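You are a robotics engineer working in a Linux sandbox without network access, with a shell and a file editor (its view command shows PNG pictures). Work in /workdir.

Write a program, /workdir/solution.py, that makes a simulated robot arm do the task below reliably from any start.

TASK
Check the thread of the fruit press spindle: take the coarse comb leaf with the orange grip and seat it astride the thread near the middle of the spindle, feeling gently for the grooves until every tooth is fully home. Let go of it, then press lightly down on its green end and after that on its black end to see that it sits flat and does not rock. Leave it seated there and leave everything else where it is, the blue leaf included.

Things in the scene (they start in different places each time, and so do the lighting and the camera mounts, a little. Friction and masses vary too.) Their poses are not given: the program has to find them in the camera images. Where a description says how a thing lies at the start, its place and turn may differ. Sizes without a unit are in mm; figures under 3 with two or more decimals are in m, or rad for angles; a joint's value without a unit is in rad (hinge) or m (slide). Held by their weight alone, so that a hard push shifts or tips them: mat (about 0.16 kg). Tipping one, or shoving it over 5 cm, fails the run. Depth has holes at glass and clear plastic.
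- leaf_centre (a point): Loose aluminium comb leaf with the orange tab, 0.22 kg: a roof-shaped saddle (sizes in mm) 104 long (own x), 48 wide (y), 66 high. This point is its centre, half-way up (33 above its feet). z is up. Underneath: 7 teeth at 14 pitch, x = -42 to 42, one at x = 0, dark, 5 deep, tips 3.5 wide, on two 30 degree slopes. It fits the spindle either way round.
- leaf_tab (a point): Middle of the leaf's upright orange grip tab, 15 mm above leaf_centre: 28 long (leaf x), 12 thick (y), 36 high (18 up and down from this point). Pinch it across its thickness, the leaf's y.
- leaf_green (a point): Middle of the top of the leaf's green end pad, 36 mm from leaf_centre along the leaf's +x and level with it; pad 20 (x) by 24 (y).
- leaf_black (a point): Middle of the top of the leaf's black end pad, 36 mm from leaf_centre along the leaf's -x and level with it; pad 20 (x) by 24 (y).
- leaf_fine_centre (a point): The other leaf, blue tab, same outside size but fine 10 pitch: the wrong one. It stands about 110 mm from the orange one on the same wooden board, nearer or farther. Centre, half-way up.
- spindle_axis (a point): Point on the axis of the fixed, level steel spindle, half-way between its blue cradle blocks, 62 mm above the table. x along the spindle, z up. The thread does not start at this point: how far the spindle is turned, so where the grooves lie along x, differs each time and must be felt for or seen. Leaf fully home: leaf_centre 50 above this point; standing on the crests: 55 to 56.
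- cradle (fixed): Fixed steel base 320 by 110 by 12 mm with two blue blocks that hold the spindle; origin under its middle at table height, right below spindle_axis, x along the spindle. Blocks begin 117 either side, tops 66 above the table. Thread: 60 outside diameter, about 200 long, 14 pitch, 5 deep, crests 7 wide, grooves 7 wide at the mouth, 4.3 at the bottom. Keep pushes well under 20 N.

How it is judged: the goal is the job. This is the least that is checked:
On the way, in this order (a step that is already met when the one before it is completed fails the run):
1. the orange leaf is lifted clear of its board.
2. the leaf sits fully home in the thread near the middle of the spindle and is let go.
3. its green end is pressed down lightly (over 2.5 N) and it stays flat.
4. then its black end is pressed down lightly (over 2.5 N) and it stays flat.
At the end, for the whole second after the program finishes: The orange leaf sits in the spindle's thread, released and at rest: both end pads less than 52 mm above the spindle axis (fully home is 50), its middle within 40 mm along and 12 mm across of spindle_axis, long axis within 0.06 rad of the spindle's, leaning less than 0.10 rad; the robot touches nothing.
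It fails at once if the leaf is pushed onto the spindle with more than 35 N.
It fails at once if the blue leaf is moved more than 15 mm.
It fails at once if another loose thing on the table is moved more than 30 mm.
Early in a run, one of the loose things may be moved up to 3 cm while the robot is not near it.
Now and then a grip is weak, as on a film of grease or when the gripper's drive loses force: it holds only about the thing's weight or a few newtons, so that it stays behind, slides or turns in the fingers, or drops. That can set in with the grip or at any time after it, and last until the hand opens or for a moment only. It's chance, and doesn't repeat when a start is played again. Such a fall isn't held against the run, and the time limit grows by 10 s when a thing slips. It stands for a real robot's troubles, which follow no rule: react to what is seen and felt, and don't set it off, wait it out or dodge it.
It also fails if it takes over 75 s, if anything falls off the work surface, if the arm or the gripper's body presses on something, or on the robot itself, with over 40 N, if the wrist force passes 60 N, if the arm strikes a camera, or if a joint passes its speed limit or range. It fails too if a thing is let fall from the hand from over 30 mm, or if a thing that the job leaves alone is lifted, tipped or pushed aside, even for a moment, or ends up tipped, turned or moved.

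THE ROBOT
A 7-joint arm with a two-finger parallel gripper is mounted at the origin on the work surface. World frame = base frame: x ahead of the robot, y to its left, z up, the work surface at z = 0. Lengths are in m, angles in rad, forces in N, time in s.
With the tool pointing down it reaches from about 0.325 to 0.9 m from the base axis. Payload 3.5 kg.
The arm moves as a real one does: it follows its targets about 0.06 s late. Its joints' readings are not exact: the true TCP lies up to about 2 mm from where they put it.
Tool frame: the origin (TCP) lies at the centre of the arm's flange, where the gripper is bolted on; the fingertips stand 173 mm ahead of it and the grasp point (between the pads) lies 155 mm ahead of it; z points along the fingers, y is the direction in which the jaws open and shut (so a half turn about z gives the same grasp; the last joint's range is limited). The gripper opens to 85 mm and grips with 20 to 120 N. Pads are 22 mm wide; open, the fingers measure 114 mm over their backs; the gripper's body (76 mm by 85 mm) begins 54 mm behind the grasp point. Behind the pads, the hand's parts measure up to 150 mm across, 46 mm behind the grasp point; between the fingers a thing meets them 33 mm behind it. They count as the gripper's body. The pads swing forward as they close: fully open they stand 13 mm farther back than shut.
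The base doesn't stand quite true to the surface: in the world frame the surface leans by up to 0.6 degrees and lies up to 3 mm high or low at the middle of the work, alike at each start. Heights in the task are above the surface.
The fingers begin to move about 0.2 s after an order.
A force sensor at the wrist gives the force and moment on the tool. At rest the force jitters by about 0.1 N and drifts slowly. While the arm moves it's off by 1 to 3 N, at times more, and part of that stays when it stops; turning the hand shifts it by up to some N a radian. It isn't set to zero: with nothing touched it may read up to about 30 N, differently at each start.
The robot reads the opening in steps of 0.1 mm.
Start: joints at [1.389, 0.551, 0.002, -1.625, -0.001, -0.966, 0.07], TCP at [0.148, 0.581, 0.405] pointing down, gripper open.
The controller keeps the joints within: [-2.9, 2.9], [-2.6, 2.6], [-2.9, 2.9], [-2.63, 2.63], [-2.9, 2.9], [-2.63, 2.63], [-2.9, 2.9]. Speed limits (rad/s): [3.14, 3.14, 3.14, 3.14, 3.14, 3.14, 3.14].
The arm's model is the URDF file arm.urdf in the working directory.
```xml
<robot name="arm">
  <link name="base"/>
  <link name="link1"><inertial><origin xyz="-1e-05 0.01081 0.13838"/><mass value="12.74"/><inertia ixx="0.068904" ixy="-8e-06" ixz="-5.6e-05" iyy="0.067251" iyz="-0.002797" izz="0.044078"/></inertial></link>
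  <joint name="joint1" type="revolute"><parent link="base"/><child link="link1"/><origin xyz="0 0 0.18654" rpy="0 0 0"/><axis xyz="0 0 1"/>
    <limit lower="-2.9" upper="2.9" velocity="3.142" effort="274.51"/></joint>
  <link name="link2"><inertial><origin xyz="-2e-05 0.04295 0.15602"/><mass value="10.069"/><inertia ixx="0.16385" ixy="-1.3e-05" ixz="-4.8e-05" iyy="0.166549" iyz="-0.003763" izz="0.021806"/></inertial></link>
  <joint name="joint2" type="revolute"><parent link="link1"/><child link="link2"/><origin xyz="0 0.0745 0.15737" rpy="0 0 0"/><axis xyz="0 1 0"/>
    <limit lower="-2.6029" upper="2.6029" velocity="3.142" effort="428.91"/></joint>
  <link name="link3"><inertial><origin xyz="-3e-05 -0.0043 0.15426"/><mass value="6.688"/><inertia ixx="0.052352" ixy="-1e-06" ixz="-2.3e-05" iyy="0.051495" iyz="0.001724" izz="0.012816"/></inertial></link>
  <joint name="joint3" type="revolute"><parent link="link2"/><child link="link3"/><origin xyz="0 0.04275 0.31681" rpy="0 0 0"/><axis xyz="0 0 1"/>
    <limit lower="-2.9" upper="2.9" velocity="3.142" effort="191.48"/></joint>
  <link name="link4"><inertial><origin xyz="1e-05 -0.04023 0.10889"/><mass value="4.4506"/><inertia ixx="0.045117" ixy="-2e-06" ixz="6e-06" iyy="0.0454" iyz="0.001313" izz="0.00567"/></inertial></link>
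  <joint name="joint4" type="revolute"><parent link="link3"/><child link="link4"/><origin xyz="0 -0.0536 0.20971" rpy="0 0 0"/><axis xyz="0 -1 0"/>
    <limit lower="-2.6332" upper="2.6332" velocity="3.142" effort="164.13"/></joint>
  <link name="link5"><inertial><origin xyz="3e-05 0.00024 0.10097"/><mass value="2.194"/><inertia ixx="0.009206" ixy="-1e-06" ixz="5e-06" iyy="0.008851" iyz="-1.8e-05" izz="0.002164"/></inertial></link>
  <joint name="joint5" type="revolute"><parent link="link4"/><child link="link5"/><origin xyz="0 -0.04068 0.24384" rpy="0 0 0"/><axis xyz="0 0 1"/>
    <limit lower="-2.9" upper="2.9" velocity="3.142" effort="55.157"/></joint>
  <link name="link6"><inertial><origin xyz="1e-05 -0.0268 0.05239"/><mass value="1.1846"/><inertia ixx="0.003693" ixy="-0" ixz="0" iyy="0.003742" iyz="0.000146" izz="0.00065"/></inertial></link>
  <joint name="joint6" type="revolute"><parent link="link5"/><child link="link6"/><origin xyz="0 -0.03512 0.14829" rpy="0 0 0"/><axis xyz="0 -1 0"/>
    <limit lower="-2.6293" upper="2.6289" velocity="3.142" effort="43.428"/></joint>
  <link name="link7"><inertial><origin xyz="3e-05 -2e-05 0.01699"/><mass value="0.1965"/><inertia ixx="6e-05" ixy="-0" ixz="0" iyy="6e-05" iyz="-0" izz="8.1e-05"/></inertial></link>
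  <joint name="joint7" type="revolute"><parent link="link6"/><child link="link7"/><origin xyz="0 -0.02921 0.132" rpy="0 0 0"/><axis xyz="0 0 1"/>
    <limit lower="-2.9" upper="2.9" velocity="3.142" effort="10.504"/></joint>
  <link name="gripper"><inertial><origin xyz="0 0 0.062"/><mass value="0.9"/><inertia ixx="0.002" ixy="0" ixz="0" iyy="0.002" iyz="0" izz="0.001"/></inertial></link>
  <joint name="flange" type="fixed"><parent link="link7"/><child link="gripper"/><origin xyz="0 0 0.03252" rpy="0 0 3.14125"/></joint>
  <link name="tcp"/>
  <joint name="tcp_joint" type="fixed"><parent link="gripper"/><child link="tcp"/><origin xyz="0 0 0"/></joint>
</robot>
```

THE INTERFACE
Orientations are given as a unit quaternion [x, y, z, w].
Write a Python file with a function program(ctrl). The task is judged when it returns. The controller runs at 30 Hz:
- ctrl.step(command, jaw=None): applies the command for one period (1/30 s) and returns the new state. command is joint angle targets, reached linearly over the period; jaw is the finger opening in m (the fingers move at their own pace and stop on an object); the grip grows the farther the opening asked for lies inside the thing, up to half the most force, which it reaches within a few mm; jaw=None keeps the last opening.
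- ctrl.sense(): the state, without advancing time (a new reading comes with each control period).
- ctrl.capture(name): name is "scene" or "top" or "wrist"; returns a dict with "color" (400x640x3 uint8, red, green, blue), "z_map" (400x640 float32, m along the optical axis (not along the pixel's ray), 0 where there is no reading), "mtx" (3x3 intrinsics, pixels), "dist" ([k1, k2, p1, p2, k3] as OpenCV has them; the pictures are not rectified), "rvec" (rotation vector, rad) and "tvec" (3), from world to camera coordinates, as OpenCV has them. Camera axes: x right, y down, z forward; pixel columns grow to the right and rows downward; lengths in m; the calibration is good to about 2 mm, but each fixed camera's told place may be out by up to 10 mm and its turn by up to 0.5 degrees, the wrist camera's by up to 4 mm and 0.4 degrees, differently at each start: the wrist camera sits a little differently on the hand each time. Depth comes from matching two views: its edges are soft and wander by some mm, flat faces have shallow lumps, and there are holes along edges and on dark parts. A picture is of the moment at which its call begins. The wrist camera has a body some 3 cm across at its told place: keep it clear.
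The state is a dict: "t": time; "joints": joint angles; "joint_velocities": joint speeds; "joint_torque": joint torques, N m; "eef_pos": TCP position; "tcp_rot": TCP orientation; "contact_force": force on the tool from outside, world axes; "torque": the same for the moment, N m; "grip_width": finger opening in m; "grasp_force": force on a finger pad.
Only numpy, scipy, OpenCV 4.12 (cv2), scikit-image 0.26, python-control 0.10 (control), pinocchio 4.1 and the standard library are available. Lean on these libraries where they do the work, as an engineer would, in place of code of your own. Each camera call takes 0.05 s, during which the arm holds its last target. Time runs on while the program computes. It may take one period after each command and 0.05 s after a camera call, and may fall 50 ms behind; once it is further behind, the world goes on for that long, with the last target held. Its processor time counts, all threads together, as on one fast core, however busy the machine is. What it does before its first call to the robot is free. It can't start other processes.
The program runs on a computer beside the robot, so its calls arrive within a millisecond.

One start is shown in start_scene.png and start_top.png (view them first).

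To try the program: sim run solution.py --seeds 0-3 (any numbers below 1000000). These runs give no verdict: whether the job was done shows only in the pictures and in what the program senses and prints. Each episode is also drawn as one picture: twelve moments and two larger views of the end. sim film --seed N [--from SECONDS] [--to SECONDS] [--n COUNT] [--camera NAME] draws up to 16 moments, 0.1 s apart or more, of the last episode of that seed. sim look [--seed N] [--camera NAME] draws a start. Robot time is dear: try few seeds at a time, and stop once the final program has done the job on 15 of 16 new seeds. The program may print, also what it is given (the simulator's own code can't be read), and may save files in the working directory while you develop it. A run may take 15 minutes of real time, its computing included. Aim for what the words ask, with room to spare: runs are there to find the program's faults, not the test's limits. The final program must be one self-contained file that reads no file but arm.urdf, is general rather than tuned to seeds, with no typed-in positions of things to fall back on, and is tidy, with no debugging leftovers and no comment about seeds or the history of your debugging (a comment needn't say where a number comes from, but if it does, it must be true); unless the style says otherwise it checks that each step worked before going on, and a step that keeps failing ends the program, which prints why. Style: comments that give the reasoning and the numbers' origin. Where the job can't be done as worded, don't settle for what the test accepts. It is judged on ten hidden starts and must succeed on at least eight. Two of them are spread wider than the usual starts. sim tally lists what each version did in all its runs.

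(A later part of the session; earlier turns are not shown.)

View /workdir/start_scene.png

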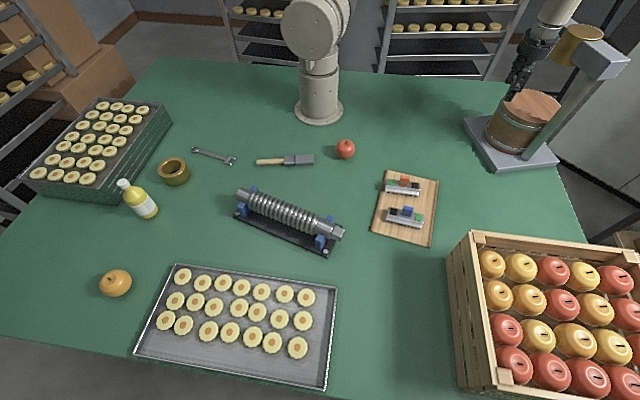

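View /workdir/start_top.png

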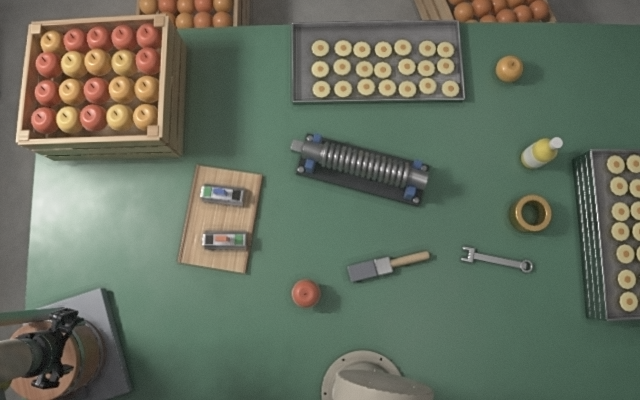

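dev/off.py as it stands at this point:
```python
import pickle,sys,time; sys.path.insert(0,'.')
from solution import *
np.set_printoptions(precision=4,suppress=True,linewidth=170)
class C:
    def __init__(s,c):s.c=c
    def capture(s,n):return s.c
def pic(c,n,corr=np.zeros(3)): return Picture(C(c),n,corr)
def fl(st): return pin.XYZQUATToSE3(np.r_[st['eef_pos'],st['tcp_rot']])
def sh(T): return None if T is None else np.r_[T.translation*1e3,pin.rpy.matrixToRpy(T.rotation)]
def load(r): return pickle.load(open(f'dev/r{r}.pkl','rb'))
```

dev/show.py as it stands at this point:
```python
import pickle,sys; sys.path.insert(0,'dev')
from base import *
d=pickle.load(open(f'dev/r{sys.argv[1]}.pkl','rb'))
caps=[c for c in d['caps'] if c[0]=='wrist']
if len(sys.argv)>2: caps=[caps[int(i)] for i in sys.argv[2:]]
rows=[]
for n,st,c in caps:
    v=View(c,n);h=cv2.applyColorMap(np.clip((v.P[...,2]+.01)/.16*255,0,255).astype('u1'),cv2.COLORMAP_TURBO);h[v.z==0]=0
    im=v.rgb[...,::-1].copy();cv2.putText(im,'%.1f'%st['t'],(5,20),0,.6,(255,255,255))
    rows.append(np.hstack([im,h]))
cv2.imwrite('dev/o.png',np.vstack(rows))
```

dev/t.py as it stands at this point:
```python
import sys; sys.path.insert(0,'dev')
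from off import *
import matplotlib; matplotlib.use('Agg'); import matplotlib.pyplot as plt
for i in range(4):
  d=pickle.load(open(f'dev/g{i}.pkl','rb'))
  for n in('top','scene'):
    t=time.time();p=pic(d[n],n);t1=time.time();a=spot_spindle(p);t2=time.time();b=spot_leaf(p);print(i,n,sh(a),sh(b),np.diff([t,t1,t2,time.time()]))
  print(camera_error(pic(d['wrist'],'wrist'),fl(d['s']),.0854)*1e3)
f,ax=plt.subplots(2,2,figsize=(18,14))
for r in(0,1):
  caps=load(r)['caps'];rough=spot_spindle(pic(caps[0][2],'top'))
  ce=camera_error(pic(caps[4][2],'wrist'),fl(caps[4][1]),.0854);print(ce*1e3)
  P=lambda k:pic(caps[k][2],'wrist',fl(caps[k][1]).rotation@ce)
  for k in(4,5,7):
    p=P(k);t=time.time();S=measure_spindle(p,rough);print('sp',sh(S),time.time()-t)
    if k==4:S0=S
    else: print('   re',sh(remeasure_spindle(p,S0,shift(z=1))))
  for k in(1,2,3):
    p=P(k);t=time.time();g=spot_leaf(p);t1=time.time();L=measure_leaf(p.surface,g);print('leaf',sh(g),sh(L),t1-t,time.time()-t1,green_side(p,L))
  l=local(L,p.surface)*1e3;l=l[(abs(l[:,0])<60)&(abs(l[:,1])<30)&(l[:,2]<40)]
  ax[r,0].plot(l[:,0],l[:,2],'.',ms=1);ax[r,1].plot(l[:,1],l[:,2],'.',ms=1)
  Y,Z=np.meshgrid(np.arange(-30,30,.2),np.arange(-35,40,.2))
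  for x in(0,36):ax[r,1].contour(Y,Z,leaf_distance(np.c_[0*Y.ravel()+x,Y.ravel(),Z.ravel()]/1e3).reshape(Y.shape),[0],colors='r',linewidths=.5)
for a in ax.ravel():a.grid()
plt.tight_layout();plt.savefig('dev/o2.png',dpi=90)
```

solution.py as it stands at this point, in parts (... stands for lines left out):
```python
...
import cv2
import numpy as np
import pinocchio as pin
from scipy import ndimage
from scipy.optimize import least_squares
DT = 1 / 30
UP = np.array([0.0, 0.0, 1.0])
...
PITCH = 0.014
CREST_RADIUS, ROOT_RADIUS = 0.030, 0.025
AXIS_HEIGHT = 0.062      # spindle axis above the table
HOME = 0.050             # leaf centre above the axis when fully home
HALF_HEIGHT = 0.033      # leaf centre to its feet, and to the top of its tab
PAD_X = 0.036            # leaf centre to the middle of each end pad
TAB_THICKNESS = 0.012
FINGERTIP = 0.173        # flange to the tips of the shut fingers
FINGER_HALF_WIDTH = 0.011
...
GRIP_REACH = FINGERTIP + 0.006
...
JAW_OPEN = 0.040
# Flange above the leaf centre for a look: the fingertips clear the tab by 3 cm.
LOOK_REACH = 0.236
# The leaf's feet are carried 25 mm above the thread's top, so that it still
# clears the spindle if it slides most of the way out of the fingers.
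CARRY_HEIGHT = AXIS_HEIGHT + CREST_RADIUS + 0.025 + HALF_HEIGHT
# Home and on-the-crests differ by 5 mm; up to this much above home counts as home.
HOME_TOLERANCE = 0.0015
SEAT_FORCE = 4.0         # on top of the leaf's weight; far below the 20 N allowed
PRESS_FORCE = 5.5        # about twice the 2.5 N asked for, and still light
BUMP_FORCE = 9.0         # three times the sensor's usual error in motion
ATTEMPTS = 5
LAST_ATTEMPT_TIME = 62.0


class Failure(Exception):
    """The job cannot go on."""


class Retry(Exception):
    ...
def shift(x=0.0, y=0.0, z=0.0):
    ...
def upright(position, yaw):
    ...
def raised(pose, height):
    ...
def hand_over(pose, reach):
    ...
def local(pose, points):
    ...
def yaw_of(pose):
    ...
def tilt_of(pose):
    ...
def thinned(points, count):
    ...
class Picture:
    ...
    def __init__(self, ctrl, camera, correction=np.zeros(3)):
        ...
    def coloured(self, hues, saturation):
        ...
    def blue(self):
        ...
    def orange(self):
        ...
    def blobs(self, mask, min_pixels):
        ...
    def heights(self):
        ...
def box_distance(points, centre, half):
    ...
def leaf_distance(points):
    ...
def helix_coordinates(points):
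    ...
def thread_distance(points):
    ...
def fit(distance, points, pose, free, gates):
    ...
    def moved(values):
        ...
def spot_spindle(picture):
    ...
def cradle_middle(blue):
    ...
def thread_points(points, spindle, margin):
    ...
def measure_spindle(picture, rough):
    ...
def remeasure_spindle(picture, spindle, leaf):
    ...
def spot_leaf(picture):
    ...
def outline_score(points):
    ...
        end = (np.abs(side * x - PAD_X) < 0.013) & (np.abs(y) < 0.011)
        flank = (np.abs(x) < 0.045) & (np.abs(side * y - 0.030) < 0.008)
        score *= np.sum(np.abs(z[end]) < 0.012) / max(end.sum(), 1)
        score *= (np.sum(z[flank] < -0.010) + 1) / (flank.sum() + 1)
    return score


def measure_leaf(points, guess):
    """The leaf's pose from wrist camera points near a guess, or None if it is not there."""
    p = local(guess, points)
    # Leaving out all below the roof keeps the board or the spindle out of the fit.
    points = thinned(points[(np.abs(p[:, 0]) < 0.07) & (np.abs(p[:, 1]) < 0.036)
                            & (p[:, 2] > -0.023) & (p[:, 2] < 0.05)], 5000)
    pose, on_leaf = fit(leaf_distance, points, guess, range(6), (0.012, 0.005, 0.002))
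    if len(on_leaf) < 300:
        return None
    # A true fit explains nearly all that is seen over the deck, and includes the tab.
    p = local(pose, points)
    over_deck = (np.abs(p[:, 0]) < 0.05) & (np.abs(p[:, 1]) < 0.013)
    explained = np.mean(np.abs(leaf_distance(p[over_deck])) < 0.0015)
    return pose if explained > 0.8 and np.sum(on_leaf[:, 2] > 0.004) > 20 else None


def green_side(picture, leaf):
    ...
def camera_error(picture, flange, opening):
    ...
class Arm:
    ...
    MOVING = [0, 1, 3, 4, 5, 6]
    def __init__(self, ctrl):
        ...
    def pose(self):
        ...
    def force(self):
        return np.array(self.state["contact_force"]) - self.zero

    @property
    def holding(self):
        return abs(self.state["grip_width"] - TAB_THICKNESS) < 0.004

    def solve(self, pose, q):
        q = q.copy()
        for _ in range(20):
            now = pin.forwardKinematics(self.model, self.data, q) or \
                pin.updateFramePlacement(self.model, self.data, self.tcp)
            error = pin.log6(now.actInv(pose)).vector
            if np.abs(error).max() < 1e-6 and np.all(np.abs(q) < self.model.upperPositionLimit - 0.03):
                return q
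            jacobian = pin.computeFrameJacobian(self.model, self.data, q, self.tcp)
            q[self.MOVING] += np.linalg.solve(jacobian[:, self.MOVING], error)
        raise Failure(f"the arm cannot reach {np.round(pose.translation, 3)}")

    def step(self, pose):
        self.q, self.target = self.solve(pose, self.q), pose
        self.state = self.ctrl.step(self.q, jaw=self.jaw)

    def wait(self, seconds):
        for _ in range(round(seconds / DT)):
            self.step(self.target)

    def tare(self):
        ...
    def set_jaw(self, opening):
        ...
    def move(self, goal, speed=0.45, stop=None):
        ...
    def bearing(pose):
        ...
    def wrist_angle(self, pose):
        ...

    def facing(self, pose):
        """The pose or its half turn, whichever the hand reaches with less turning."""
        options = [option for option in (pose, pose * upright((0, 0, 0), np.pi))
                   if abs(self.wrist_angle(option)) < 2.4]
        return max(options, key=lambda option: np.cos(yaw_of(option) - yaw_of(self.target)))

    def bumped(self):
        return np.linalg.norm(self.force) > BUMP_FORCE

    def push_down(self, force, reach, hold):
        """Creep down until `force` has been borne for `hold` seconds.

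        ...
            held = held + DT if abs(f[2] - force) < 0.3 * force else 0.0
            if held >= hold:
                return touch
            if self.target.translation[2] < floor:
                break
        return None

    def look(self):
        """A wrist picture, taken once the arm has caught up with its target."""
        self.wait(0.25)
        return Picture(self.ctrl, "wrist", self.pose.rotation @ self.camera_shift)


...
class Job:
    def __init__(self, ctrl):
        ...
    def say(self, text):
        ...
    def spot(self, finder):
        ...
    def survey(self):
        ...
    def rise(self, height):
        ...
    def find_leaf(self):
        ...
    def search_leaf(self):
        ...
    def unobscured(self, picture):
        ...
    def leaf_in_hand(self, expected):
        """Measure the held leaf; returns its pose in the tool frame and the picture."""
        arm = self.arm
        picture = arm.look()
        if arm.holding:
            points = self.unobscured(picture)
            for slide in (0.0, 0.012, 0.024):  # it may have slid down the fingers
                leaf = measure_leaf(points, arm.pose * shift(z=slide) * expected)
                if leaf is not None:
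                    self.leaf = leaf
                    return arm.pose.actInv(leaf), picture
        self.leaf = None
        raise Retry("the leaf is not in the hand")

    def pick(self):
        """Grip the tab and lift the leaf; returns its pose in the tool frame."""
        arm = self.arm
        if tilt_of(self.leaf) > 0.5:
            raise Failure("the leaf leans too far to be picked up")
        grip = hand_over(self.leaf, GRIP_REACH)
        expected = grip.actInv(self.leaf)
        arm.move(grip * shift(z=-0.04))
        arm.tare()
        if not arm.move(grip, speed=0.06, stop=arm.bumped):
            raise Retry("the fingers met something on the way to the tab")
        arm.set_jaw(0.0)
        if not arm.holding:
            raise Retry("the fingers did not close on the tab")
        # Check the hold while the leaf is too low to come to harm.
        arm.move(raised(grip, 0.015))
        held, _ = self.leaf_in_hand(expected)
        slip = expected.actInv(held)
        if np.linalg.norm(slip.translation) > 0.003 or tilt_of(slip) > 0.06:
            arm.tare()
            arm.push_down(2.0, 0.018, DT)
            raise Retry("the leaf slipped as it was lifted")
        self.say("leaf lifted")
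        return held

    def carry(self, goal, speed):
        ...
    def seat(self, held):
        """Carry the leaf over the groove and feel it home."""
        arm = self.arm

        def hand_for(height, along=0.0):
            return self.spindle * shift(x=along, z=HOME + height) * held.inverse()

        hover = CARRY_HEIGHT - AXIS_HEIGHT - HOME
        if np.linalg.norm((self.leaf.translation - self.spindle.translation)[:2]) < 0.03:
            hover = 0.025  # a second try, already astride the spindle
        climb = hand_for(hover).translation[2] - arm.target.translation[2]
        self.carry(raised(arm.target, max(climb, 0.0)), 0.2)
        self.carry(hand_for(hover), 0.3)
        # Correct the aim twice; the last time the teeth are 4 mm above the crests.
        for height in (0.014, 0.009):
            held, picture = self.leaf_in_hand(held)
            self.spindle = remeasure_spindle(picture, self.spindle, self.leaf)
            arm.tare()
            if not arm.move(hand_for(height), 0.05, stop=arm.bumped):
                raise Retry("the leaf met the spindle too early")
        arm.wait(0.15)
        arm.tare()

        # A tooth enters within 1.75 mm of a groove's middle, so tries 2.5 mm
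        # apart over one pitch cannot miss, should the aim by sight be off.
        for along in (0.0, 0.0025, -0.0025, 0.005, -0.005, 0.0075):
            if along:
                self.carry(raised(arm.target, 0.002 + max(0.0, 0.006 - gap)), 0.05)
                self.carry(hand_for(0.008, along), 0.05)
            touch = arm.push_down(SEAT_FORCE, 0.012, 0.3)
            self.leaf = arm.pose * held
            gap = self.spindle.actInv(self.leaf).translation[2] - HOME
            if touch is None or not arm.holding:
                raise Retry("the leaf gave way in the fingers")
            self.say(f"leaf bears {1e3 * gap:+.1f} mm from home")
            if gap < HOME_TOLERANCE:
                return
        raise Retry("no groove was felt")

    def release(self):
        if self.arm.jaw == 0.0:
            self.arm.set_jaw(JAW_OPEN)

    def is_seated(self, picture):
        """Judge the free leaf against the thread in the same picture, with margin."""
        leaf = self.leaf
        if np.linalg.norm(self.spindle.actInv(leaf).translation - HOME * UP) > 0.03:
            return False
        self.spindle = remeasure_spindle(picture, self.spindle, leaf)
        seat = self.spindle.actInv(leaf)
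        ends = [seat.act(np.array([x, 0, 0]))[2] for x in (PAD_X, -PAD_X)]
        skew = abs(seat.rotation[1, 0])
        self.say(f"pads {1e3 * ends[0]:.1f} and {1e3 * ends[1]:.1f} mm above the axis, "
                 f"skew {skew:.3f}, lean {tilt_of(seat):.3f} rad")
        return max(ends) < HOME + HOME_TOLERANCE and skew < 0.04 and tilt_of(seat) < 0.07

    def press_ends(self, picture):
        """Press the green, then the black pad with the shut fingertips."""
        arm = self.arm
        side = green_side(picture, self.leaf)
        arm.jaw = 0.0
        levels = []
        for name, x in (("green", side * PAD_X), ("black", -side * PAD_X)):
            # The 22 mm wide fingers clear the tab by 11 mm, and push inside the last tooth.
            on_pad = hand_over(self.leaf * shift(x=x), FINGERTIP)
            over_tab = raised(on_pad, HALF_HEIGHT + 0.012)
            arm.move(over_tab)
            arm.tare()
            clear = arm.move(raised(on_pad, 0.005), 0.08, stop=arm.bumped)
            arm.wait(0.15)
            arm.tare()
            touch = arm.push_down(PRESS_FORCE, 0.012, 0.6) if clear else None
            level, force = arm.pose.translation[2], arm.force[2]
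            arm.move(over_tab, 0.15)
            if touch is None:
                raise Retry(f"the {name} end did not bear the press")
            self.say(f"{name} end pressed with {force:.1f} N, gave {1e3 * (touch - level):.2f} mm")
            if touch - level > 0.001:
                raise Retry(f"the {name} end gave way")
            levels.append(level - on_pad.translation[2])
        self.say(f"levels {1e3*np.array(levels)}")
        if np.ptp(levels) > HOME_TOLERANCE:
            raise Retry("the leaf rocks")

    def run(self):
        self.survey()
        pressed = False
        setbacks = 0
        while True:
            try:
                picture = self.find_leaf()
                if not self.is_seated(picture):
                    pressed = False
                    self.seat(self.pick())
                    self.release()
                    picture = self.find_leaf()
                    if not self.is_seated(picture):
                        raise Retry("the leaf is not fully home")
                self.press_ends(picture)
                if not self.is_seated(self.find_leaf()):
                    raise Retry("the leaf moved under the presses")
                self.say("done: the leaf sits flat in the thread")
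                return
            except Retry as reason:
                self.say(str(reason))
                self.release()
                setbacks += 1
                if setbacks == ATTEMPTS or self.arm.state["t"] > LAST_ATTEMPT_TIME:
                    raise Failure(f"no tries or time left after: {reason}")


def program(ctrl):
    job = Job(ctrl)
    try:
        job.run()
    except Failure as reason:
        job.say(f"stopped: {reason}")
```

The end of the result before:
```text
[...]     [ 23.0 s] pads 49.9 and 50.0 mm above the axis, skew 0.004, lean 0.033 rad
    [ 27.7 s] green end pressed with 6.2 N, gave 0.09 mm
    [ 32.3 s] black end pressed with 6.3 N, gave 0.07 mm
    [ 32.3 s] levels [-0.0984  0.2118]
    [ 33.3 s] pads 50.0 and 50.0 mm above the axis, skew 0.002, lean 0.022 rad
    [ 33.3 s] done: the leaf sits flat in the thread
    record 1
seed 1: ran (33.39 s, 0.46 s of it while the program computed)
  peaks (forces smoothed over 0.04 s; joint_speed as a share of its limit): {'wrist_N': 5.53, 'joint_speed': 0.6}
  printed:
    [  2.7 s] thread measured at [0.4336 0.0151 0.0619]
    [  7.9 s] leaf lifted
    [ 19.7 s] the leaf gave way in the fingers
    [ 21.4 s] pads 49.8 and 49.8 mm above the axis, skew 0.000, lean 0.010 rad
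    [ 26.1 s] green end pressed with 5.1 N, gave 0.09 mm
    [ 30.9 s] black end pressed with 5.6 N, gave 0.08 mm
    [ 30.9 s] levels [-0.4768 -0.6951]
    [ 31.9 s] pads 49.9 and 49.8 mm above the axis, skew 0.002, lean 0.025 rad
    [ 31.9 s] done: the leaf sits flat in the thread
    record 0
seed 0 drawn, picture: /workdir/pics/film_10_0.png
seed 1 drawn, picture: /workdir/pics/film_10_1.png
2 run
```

```bash
cd /workdir; cat > dev/tr.py <<'E'
import sys; sys.path.insert(0,'dev')
from off import *
import matplotlib; matplotlib.use('Agg'); import matplotlib.pyplot as plt
m=pin.buildModelFromUrdf('arm.urdf');dd=m.createData()
a=sys.argv[1:];n=len(a)//3
f,ax=plt.subplots(5,n,figsize=(18,13),squeeze=False,sharex='col')
for j in range(n):
  L=[l for l in load(a[3*j])['log'] if float(a[3*j+1])<l[2]['t']<float(a[3*j+2])];G=lambda k:np.array([l[2][k] for l in L]);t=G('t');pc=[]
  for l in L: pin.framesForwardKinematics(m,dd,l[0]);pc.append(dd.oMf[m.getFrameId('tcp')].translation.copy())
  pc=np.array(pc)*1e3;p=G('eef_pos')*1e3;F=G('contact_force');T=G('torque')
  ax[0,j].plot(t,p[:,2],t,pc[:,2]);ax[1,j].plot(t,p[:,:2]-p[-1,:2],t,pc[:,:2]-p[-1,:2]);ax[2,j].plot(t,F-F[:5].mean(0));ax[3,j].plot(t,T-T[:5].mean(0));ax[4,j].plot(t,G('grip_width')*1e3,t,G('grasp_force'))
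for x in ax.ravel():x.grid()
plt.tight_layout();plt.savefig('dev/o2.png',dpi=90)
E
python3 dev/tr.py 1 14.2 22.2 0 13.0 20.5 1 25.3 27.3
```

View /workdir/dev/o2.png

View /workdir/pics/film_10_0.png

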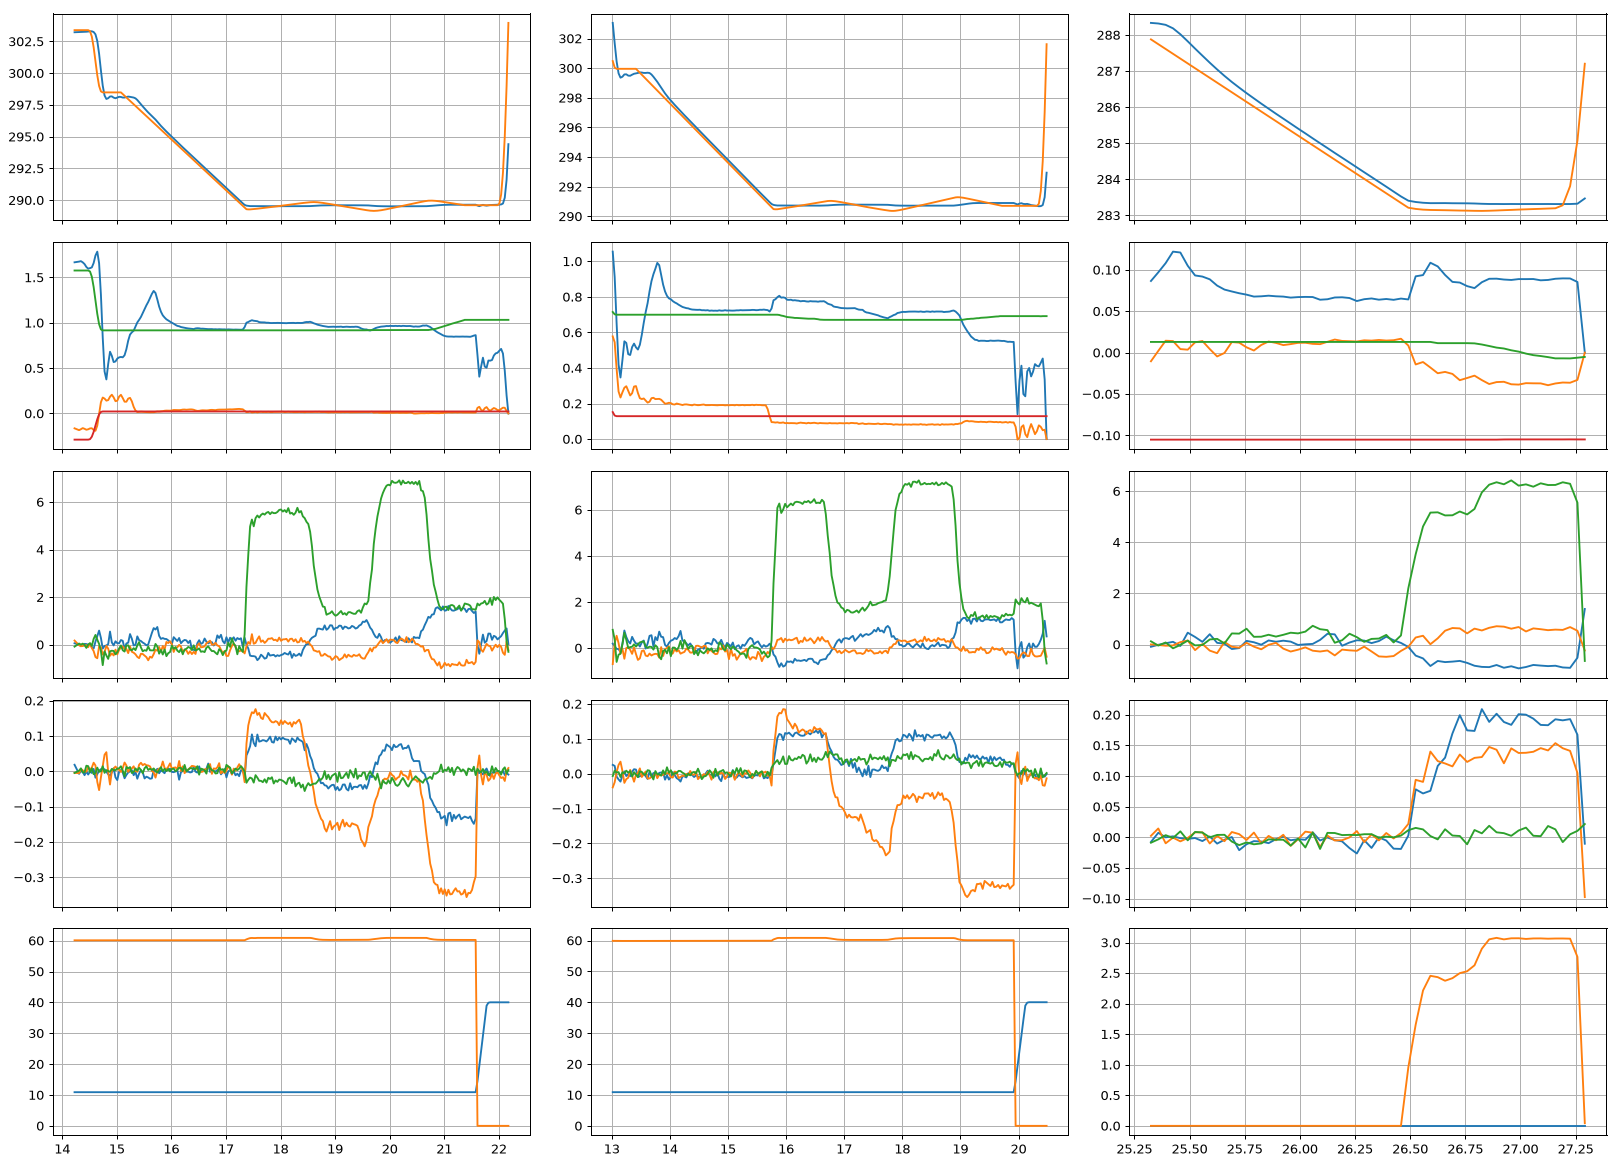

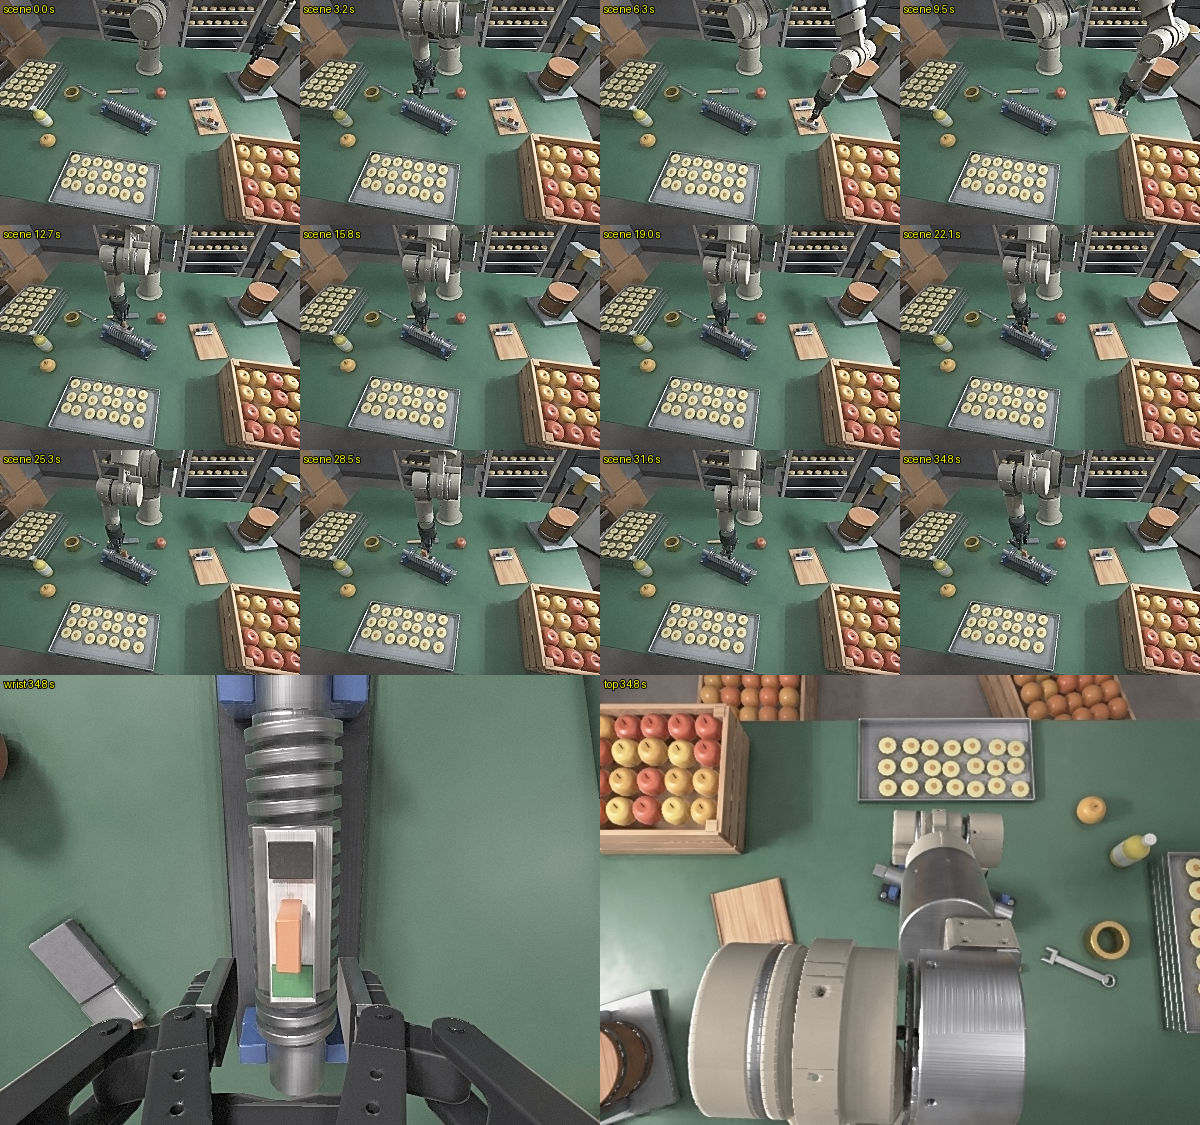

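```bash
cd /workdir; cat > dev/t.py <<'E'
import sys; sys.path.insert(0,'dev')
from off import *
class A: pass
for r in sys.argv[1:]:
  caps=load(r)['caps'];rough=spot_spindle(pic(caps[0][2],'top'));caps=[c for c in caps if c[0]=='wrist']
  ce=camera_error(pic(caps[0][2],'wrist'),fl(caps[0][1]),.0854)
  P=lambda k:pic(caps[k][2],'wrist',fl(caps[k][1]).rotation@ce)
  S=measure_spindle(P(1),rough);print('S',sh(S))
  for k in range(2,len(caps)):
    st=caps[k][1];F=fl(st);p=P(k);j=Job.__new__(Job);j.arm=A();j.arm.pose=F;j.arm.state=st
    g=F*pin.SE3(np.diag([1.,-1,-1]),np.array([0,0,.179])) if st['grip_width']<.02 else spot_leaf(p)
    if g is None: print(k,'none');continue
    if (g.rotation[:,0]@F.rotation[:,0])<0:g=g*upright((0,0,0),np.pi)
    L=measure_leaf(j.unobscured(p),g)
    if L is None: print(k,'nofit');continue
    S2=remeasure_spindle(p,S,L)
    print('%.1f w%.1f'%(st['t'],st['grip_width']*1e3),'hand',sh((F*pin.SE3(np.diag([1.,-1,-1]),np.zeros(3))).actInv(L)),'sp',sh(S2.actInv(L)),sh(S.actInv(S2))[:3])
E
python3 dev/t.py 1 0; python3 dev/show.py 1 3 5 6
```

View /workdir/dev/o.png

```text
S [464.9662 -61.3172  60.2457   0.       0.0016   1.2328]
5.5 w40.0 hand [   1.1347    9.5317 -242.5825    0.0134    0.0023   -0.0476] sp [434.7948 170.7699 -20.7498   0.0131   0.0003   0.0334] [0. 0. 0.]
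8.7 w10.9 hand [  -0.0994   -0.1792 -178.9609    0.0029    0.0022    0.012 ] sp [434.7885 170.6569  -5.5384   0.016    0.0021   0.0451] [0. 0. 0.]
12.8 w10.9 hand [  -0.0269   -0.1772 -178.8707    0.0052    0.0014    0.0036] sp [-0.3147 -0.0464 87.8463  0.0023 -0.0008 -0.0073] [0.6886 0.0798 0.2761]
14.2 w10.9 hand [   0.0028   -0.167  -178.8839    0.0106    0.0017   -0.0021] sp [ 0.0487  0.2045 63.7546  0.0056  0.0002 -0.0055] [ 0.8325 -0.1129  0.3437]
23.0 w40.0 hand [  -0.2468    1.6734 -236.1656   -0.0333    0.003    -0.0035] sp [ 0.0982  1.3965 49.9734 -0.0329  0.0016 -0.0036] [0.4771 0.1071 0.1737]
33.3 w40.0 hand [  -0.423    -0.7721 -235.8512   -0.0221    0.0014    0.005 ] sp [ 0.0228  0.7993 49.9875 -0.0218 -0.0004  0.002 ] [0.4628 0.0773 0.1093]
S [433.5957  15.1164  61.8655  -0.      -0.002    1.8875]
4.7 w40.0 hand [ -11.9589   -3.6921 -233.3252    0.0119   -0.0036    0.0492] sp [ 272.3495 -156.6293  -23.4384    0.0114   -0.0017    0.2059] [ 0. -0.  0.]
7.9 w10.9 hand [   0.1229    0.3262 -179.3282   -0.0009    0.0003   -0.004 ] sp [ 272.8338 -156.2711   -8.6533    0.0103   -0.002     0.202 ] [ 0. -0.  0.]
11.1 w10.9 hand [   0.1784    0.115  -179.2301    0.0015    0.0001    0.0027] sp [-0.4165 -0.5204 88.5865  0.0016  0.0004  0.007 ] [ 0.2551  0.0897 -0.0846]
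12.6 w10.9 hand [   0.1569    0.0101 -179.2266    0.0031    0.0021    0.0031] sp [-0.1753 -0.1422 63.9506  0.0028  0.0018  0.0005] [ 0.3869  0.0475 -0.169 ]
21.4 w40.0 hand [  -0.1789   -0.0307 -235.7171   -0.0113   -0.0021    0.001 ] sp [-0.2051  0.5051 49.8159 -0.0103 -0.0004  0.0002] [ 0.3429  0.1402 -0.0944]
31.9 w40.0 hand [   0.1921    0.6384 -236.0021   -0.0251   -0.0034    0.0016] sp [ 0.026   1.1528 49.824  -0.025  -0.0014  0.0019] [ 0.3385  0.161  -0.1088]
```

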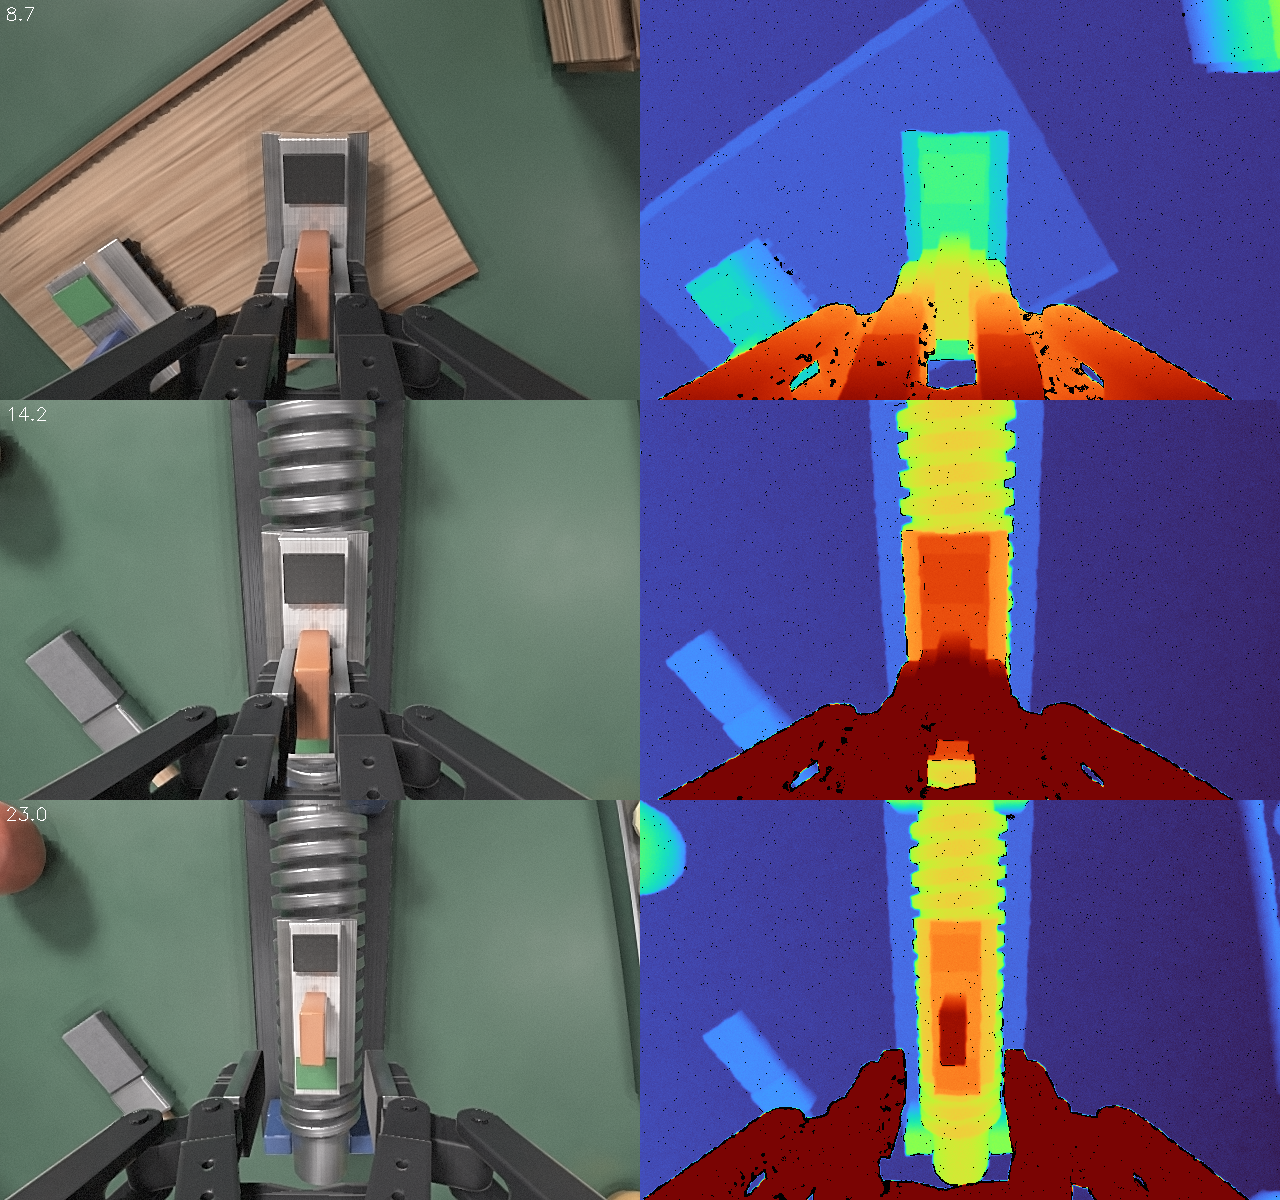

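```bash
cd /workdir; python3 - <<'E'
s=open('solution.py').read()
def rep(a,b):
    global s
    assert s.count(a)==1,a
    s=s.replace(a,b)
def between(a,b,new):
    global s
    i=s.index(a);j=s.index(b,i);s=s[:i]+new+s[j:]
rep("""SEAT_FORCE = 4.0         # on top of the leaf's weight; far below the 20 N allowed
PRESS_FORCE = 5.5        # about twice the 2.5 N asked for, and still light
""","""SEAT_FORCE = 4.0         # the leaf's weight (2.2 N) and about as much again
PRESS_FORCE = 4.5        # the 2.5 N asked for, with 2 N to spare for sensor error
""")
rep("""ATTEMPTS = 5
LAST_ATTEMPT_TIME = 62.0
""","""MAX_SETBACKS = 4         # more would not fit into the 75 s
""")
rep("def measure_leaf(points, guess):","def measure_leaf(points, guess, free=range(6)):")
rep("points, guess, range(6), (0.012","points, guess, free, (0.012")
between("    def solve(self","    def step(self",'''    def solve(self, pose, q):
        """Newton inverse kinematics from the joint angles `q`."""
        q = q.copy()
        for _ in range(20):
            pin.framesForwardKinematics(self.model, self.data, q)
            error = pin.log6(self.data.oMf[self.tcp].actInv(pose)).vector
            if np.abs(error).max() < 1e-6:
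                if np.all(np.abs(q) < self.model.upperPositionLimit - 0.03):
                    return q
                break
            jacobian = pin.computeFrameJacobian(self.model, self.data, q, self.tcp)
            q[self.MOVING] += np.linalg.solve(jacobian[:, self.MOVING], error)
        raise Failure(f"the arm cannot reach {np.round(pose.translation, 3)}")

''')
between("    def bumped(self","    def look(self",'''    def approach(self, goal, speed, what):
        """A move that should touch nothing; if it does, back out and try anew."""
        self.tare()
        start = self.target
        if not self.move(goal, speed, stop=lambda: np.linalg.norm(self.force) > BUMP_FORCE):
            self.step(self.pose)  # the target runs ahead of the arm: take it back at once
            self.move(start, 0.1)
            raise Retry(f"met something on the way to {what}")

    def push_down(self, force, reach, hold, speed=0.004):
        """Creep down until `force` has been borne for `hold` seconds.

        The hand yields sideways, so slopes and flanks can guide what it carries.
        Returns the flange's height at the touch, or None if nothing bore the
        force within `reach`. Contact was measured at about 18 N/mm and the arm
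        answers some 0.08 s late, so 4 mm/s ends in a touch of 5 to 7 N.
        """
        self.wait(0.15)
        self.tare()
        floor = self.target.translation[2] - reach
        touch, held = None, 0.0
        for _ in range(round((reach / speed + hold + 3.0) / DT)):
            f = self.force
            if f[2] < 1.5:
                touch, climb = None, -speed
            else:
                touch = touch or self.pose.translation[2]
                # Joint friction makes the force hunt if it is steered to one
                # value, so anything up to 4 N above the aim is left alone.
                climb = -0.001 if f[2] < force else 0.001 if f[2] > force + 4 else 0.0
            held = held + DT if f[2] > force - 0.5 else 0.0
            if held >= hold:
                return touch
            if self.target.translation[2] < floor:
                break
            sideways = 0.0005 * np.sign(f[:2]) * np.clip(np.abs(f[:2]) - 1.0, 0, 6)
            self.step(shift(*(sideways * DT), climb * DT) * self.target)
        return None

''')
rep("""                leaf = measure_leaf(points, arm.pose * shift(z=slide) * expected)
""","""                # The pads fix the leaf's roll and yaw; it can only slide and pitch.
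                leaf = measure_leaf(points, arm.pose * shift(z=slide) * expected, (0, 1, 2, 4))
""")
rep("""        arm.tare()
        if not arm.move(grip, speed=0.06, stop=arm.bumped):
            raise Retry("the fingers met something on the way to the tab")
""","""        arm.approach(grip, 0.06, "the tab")
""")
rep("""            arm.tare()
            arm.push_down(2.0, 0.018, DT)
""","")
rep("""            arm.tare()
            if not arm.move(hand_for(height), 0.05, stop=arm.bumped):
                raise Retry("the leaf met the spindle too early")
        arm.wait(0.15)
        arm.tare()
""","""            arm.approach(hand_for(height), 0.04, "the thread")
""")
between("        for along in (0.0,","    def is_seated",'''        for along in (0.0, 0.0025, -0.0025, 0.005, -0.005, 0.0075):
            if along:
                self.carry(hand_for(0.008, self.spindle.actInv(self.leaf).translation[0]), 0.05)
                self.carry(hand_for(0.008, along), 0.05)
            touch = arm.push_down(SEAT_FORCE, 0.012, 0.3)
            self.leaf = arm.pose * held
            gap = self.spindle.actInv(self.leaf).translation[2] - HOME
            if touch is None or not arm.holding:
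                raise Retry("the leaf gave way in the fingers")
            self.say(f"leaf bears {1e3 * gap:+.1f} mm from home")
            if gap < HOME_TOLERANCE:
                arm.set_jaw(JAW_OPEN)
                return
        raise Retry("no groove was felt")

    def let_go(self):
        """Open the hand after a setback, having first set down what it holds."""
        arm = self.arm
        if arm.jaw != 0.0:
            return
        if arm.holding and arm.force[2] < 1.5:
            if arm.push_down(3.0, 0.06, DT, speed=0.007) is None and arm.holding:
                raise Failure("found nothing to set the leaf down on")
        if arm.holding:
            arm.set_jaw(JAW_OPEN)

''')
between("            arm.tare()\n            clear =","            level, force",'''            arm.approach(raised(on_pad, 0.005), 0.08, f"the {name} end")
            touch = arm.push_down(PRESS_FORCE, 0.012, 0.7)
''')
between("    def run(self","def program",'''    def run(self):
        """Look at the leaf and do whatever is next, until it is seated and checked."""
        self.survey()
        placed = pressed = False
        setbacks = 0
        while True:
            try:
                picture = self.find_leaf()
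                if self.is_seated(picture):
                    if pressed:
                        self.say("done: the leaf sits flat in the thread")
                        return
                    self.press_ends(picture)
                    pressed = True
                elif placed:
                    placed = False
                    raise Retry("the leaf is not fully home")
                else:
                    pressed = False
                    self.seat(self.pick())
                    placed = True
            except Retry as reason:
                self.say(str(reason))
                self.let_go()
                setbacks += 1
                if setbacks > MAX_SETBACKS:
                    raise Failure(f"too many setbacks, the last: {reason}")


''')
open('solution.py','w').write(s)
E
mv dev/r?.pkl dev/old; cat solution.py dev/wrap.py > dev/run.py; sim run dev/run.py --seeds 2-9 | grep -v drawn
```

```text
seed 2: ran (32.23 s, 0.43 s of it while the program computed)
  peaks (forces smoothed over 0.04 s; joint_speed as a share of its limit): {'wrist_N': 5.82, 'joint_speed': 0.5}
  printed:
    [  3.4 s] thread measured at [ 0.4804 -0.2092  0.0589]
    [  9.4 s] leaf lifted
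    [ 19.2 s] leaf bears -0.2 mm from home
    [ 20.9 s] pads 49.9 and 49.8 mm above the axis, skew 0.002, lean 0.006 rad
    [ 25.3 s] green end pressed with 6.2 N, gave 0.07 mm
    [ 29.8 s] black end pressed with 5.9 N, gave 0.07 mm
    [ 29.8 s] levels [1.0316 1.0465]
    [ 30.7 s] pads 49.9 and 49.8 mm above the axis, skew 0.000, lean 0.005 rad
    [ 30.7 s] done: the leaf sits flat in the thread
    record 1
seed 3: ran (40.57 s, 0.7 s of it while the program computed)
  peaks (forces smoothed over 0.04 s; joint_speed as a share of its limit): {'wrist_N': 7.37, 'joint_speed': 0.74}
  printed:
    [  3.3 s] thread measured at [ 0.4597 -0.1534  0.062 ]
    [  8.6 s] the leaf slipped as it was lifted
    [ 17.5 s] leaf lifted
    [ 26.1 s] leaf bears -0.3 mm from home
    [ 27.8 s] pads 49.8 and 49.8 mm above the axis, skew 0.005, lean 0.002 rad
    [ 33.0 s] green end pressed with 6.3 N, gave 0.10 mm
    [ 38.1 s] black end pressed with 6.0 N, gave 0.06 mm
    [ 38.1 s] levels [-1.6841 -1.4306]
    [ 39.0 s] pads 49.9 and 49.9 mm above the axis, skew 0.006, lean 0.009 rad
    [ 39.0 s] done: the leaf sits flat in the thread
    record 2
seed 4: ran (30.52 s, 0.49 s of it while the program computed)
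  peaks (forces smoothed over 0.04 s; joint_speed as a share of its limit): {'wrist_N': 6.88, 'joint_speed': 0.48}
  printed:
    [  3.2 s] thread measured at [ 0.5026 -0.1408  0.0559]
    [  9.2 s] leaf lifted
    [ 18.9 s] leaf bears -0.0 mm from home
    [ 20.5 s] pads 50.0 and 50.0 mm above the axis, skew 0.002, lean 0.003 rad
    [ 24.3 s] green end pressed with 7.0 N, gave 0.08 mm
    [ 28.1 s] black end pressed with 7.0 N, gave 0.06 mm
    [ 28.1 s] levels [4.063  3.9048]
    [ 29.0 s] pads 50.0 and 50.1 mm above the axis, skew 0.002, lean 0.002 rad
    [ 29.0 s] done: the leaf sits flat in the thread
    record 0
seed 5: ran (37.83 s, 0.79 s of it while the program computed)
  peaks (forces smoothed over 0.04 s; joint_speed as a share of its limit): {'wrist_N': 6.71, 'joint_speed': 0.46}
  printed:
    [  2.7 s] thread measured at [0.4274 0.0234 0.0582]
    [  8.3 s] the leaf slipped as it was lifted
    [ 16.7 s] leaf lifted
    [ 25.7 s] leaf bears -0.1 mm from home
    [ 27.4 s] pads 50.0 and 49.9 mm above the axis, skew 0.002, lean 0.001 rad
    [ 31.4 s] green end pressed with 6.8 N, gave 0.06 mm
    [ 35.3 s] black end pressed with 6.1 N, gave 0.06 mm
    [ 35.3 s] levels [2.7054 2.8048]
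    [ 36.3 s] pads 50.0 and 49.9 mm above the axis, skew 0.000, lean 0.003 rad
    [ 36.3 s] done: the leaf sits flat in the thread
    record 4
seed 6: ran (32.77 s, 0.47 s of it while the program computed)
  peaks (forces smoothed over 0.04 s; joint_speed as a share of its limit): {'wrist_N': 6.16, 'joint_speed': 0.63}
  printed:
    [  3.1 s] thread measured at [ 0.5675 -0.0698  0.0621]
    [  9.2 s] leaf lifted
    [ 17.8 s] leaf bears -0.1 mm from home
    [ 19.5 s] pads 49.9 and 49.9 mm above the axis, skew 0.003, lean 0.006 rad
    [ 24.9 s] green end pressed with 6.0 N, gave 0.09 mm
    [ 30.3 s] black end pressed with 6.0 N, gave 0.08 mm
    [ 30.3 s] levels [-2.1822 -2.484 ]
    [ 31.3 s] pads 49.9 and 49.9 mm above the axis, skew 0.000, lean 0.012 rad
    [ 31.3 s] done: the leaf sits flat in the thread
    record 3
seed 7: ran (38.83 s, 0.63 s of it while the program computed)
  peaks (forces smoothed over 0.04 s; joint_speed as a share of its limit): {'wrist_N': 6.94, 'joint_speed': 0.67}
  printed:
    [  2.8 s] thread measured at [0.5319 0.0209 0.0607]
    [  8.3 s] the leaf slipped as it was lifted
    [ 17.0 s] leaf lifted
    [ 25.0 s] leaf bears -0.1 mm from home
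    [ 26.6 s] pads 49.9 and 50.0 mm above the axis, skew 0.006, lean 0.001 rad
    [ 31.5 s] green end pressed with 6.0 N, gave 0.07 mm
    [ 36.4 s] black end pressed with 6.4 N, gave 0.09 mm
    [ 36.4 s] levels [-0.4356 -0.0121]
    [ 37.3 s] pads 50.0 and 49.9 mm above the axis, skew 0.001, lean 0.012 rad
    [ 37.3 s] done: the leaf sits flat in the thread
    record 6
seed 8: ran (40.13 s, 0.63 s of it while the program computed)
  peaks (forces smoothed over 0.04 s; joint_speed as a share of its limit): {'wrist_N': 7.45, 'joint_speed': 0.59}
  printed:
    [  3.0 s] thread measured at [ 0.4527 -0.0774  0.0617]
    [  8.4 s] the leaf slipped as it was lifted
    [ 17.3 s] leaf lifted
    [ 26.1 s] leaf bears -0.3 mm from home
    [ 27.8 s] pads 49.9 and 49.8 mm above the axis, skew 0.001, lean 0.014 rad
    [ 32.7 s] green end pressed with 5.5 N, gave 0.08 mm
    [ 37.7 s] black end pressed with 5.7 N, gave 0.11 mm
    [ 37.7 s] levels [-0.8423 -0.903 ]
    [ 38.6 s] pads 49.9 and 49.8 mm above the axis, skew 0.001, lean 0.006 rad
    [ 38.6 s] done: the leaf sits flat in the thread
    record 7
seed 9: ran (32.33 s, 0.47 s of it while the program computed)
  peaks (forces smoothed over 0.04 s; joint_speed as a share of its limit): {'wrist_N': 5.86, 'joint_speed': 0.71}
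  printed:
    [  3.4 s] thread measured at [ 0.4315 -0.2263  0.0605]
    [  9.5 s] leaf lifted
    [ 18.5 s] leaf bears -0.2 mm from home
    [ 20.1 s] pads 49.9 and 49.7 mm above the axis, skew 0.003, lean 0.002 rad
    [ 25.0 s] green end pressed with 5.5 N, gave 0.06 mm
    [ 29.9 s] black end pressed with 5.4 N, gave 0.05 mm
    [ 29.9 s] levels [-0.3734 -0.6923]
    [ 30.9 s] pads 49.8 and 49.9 mm above the axis, skew 0.009, lean 0.003 rad
    [ 30.9 s] done: the leaf sits flat in the thread
    record 5
8 run
```

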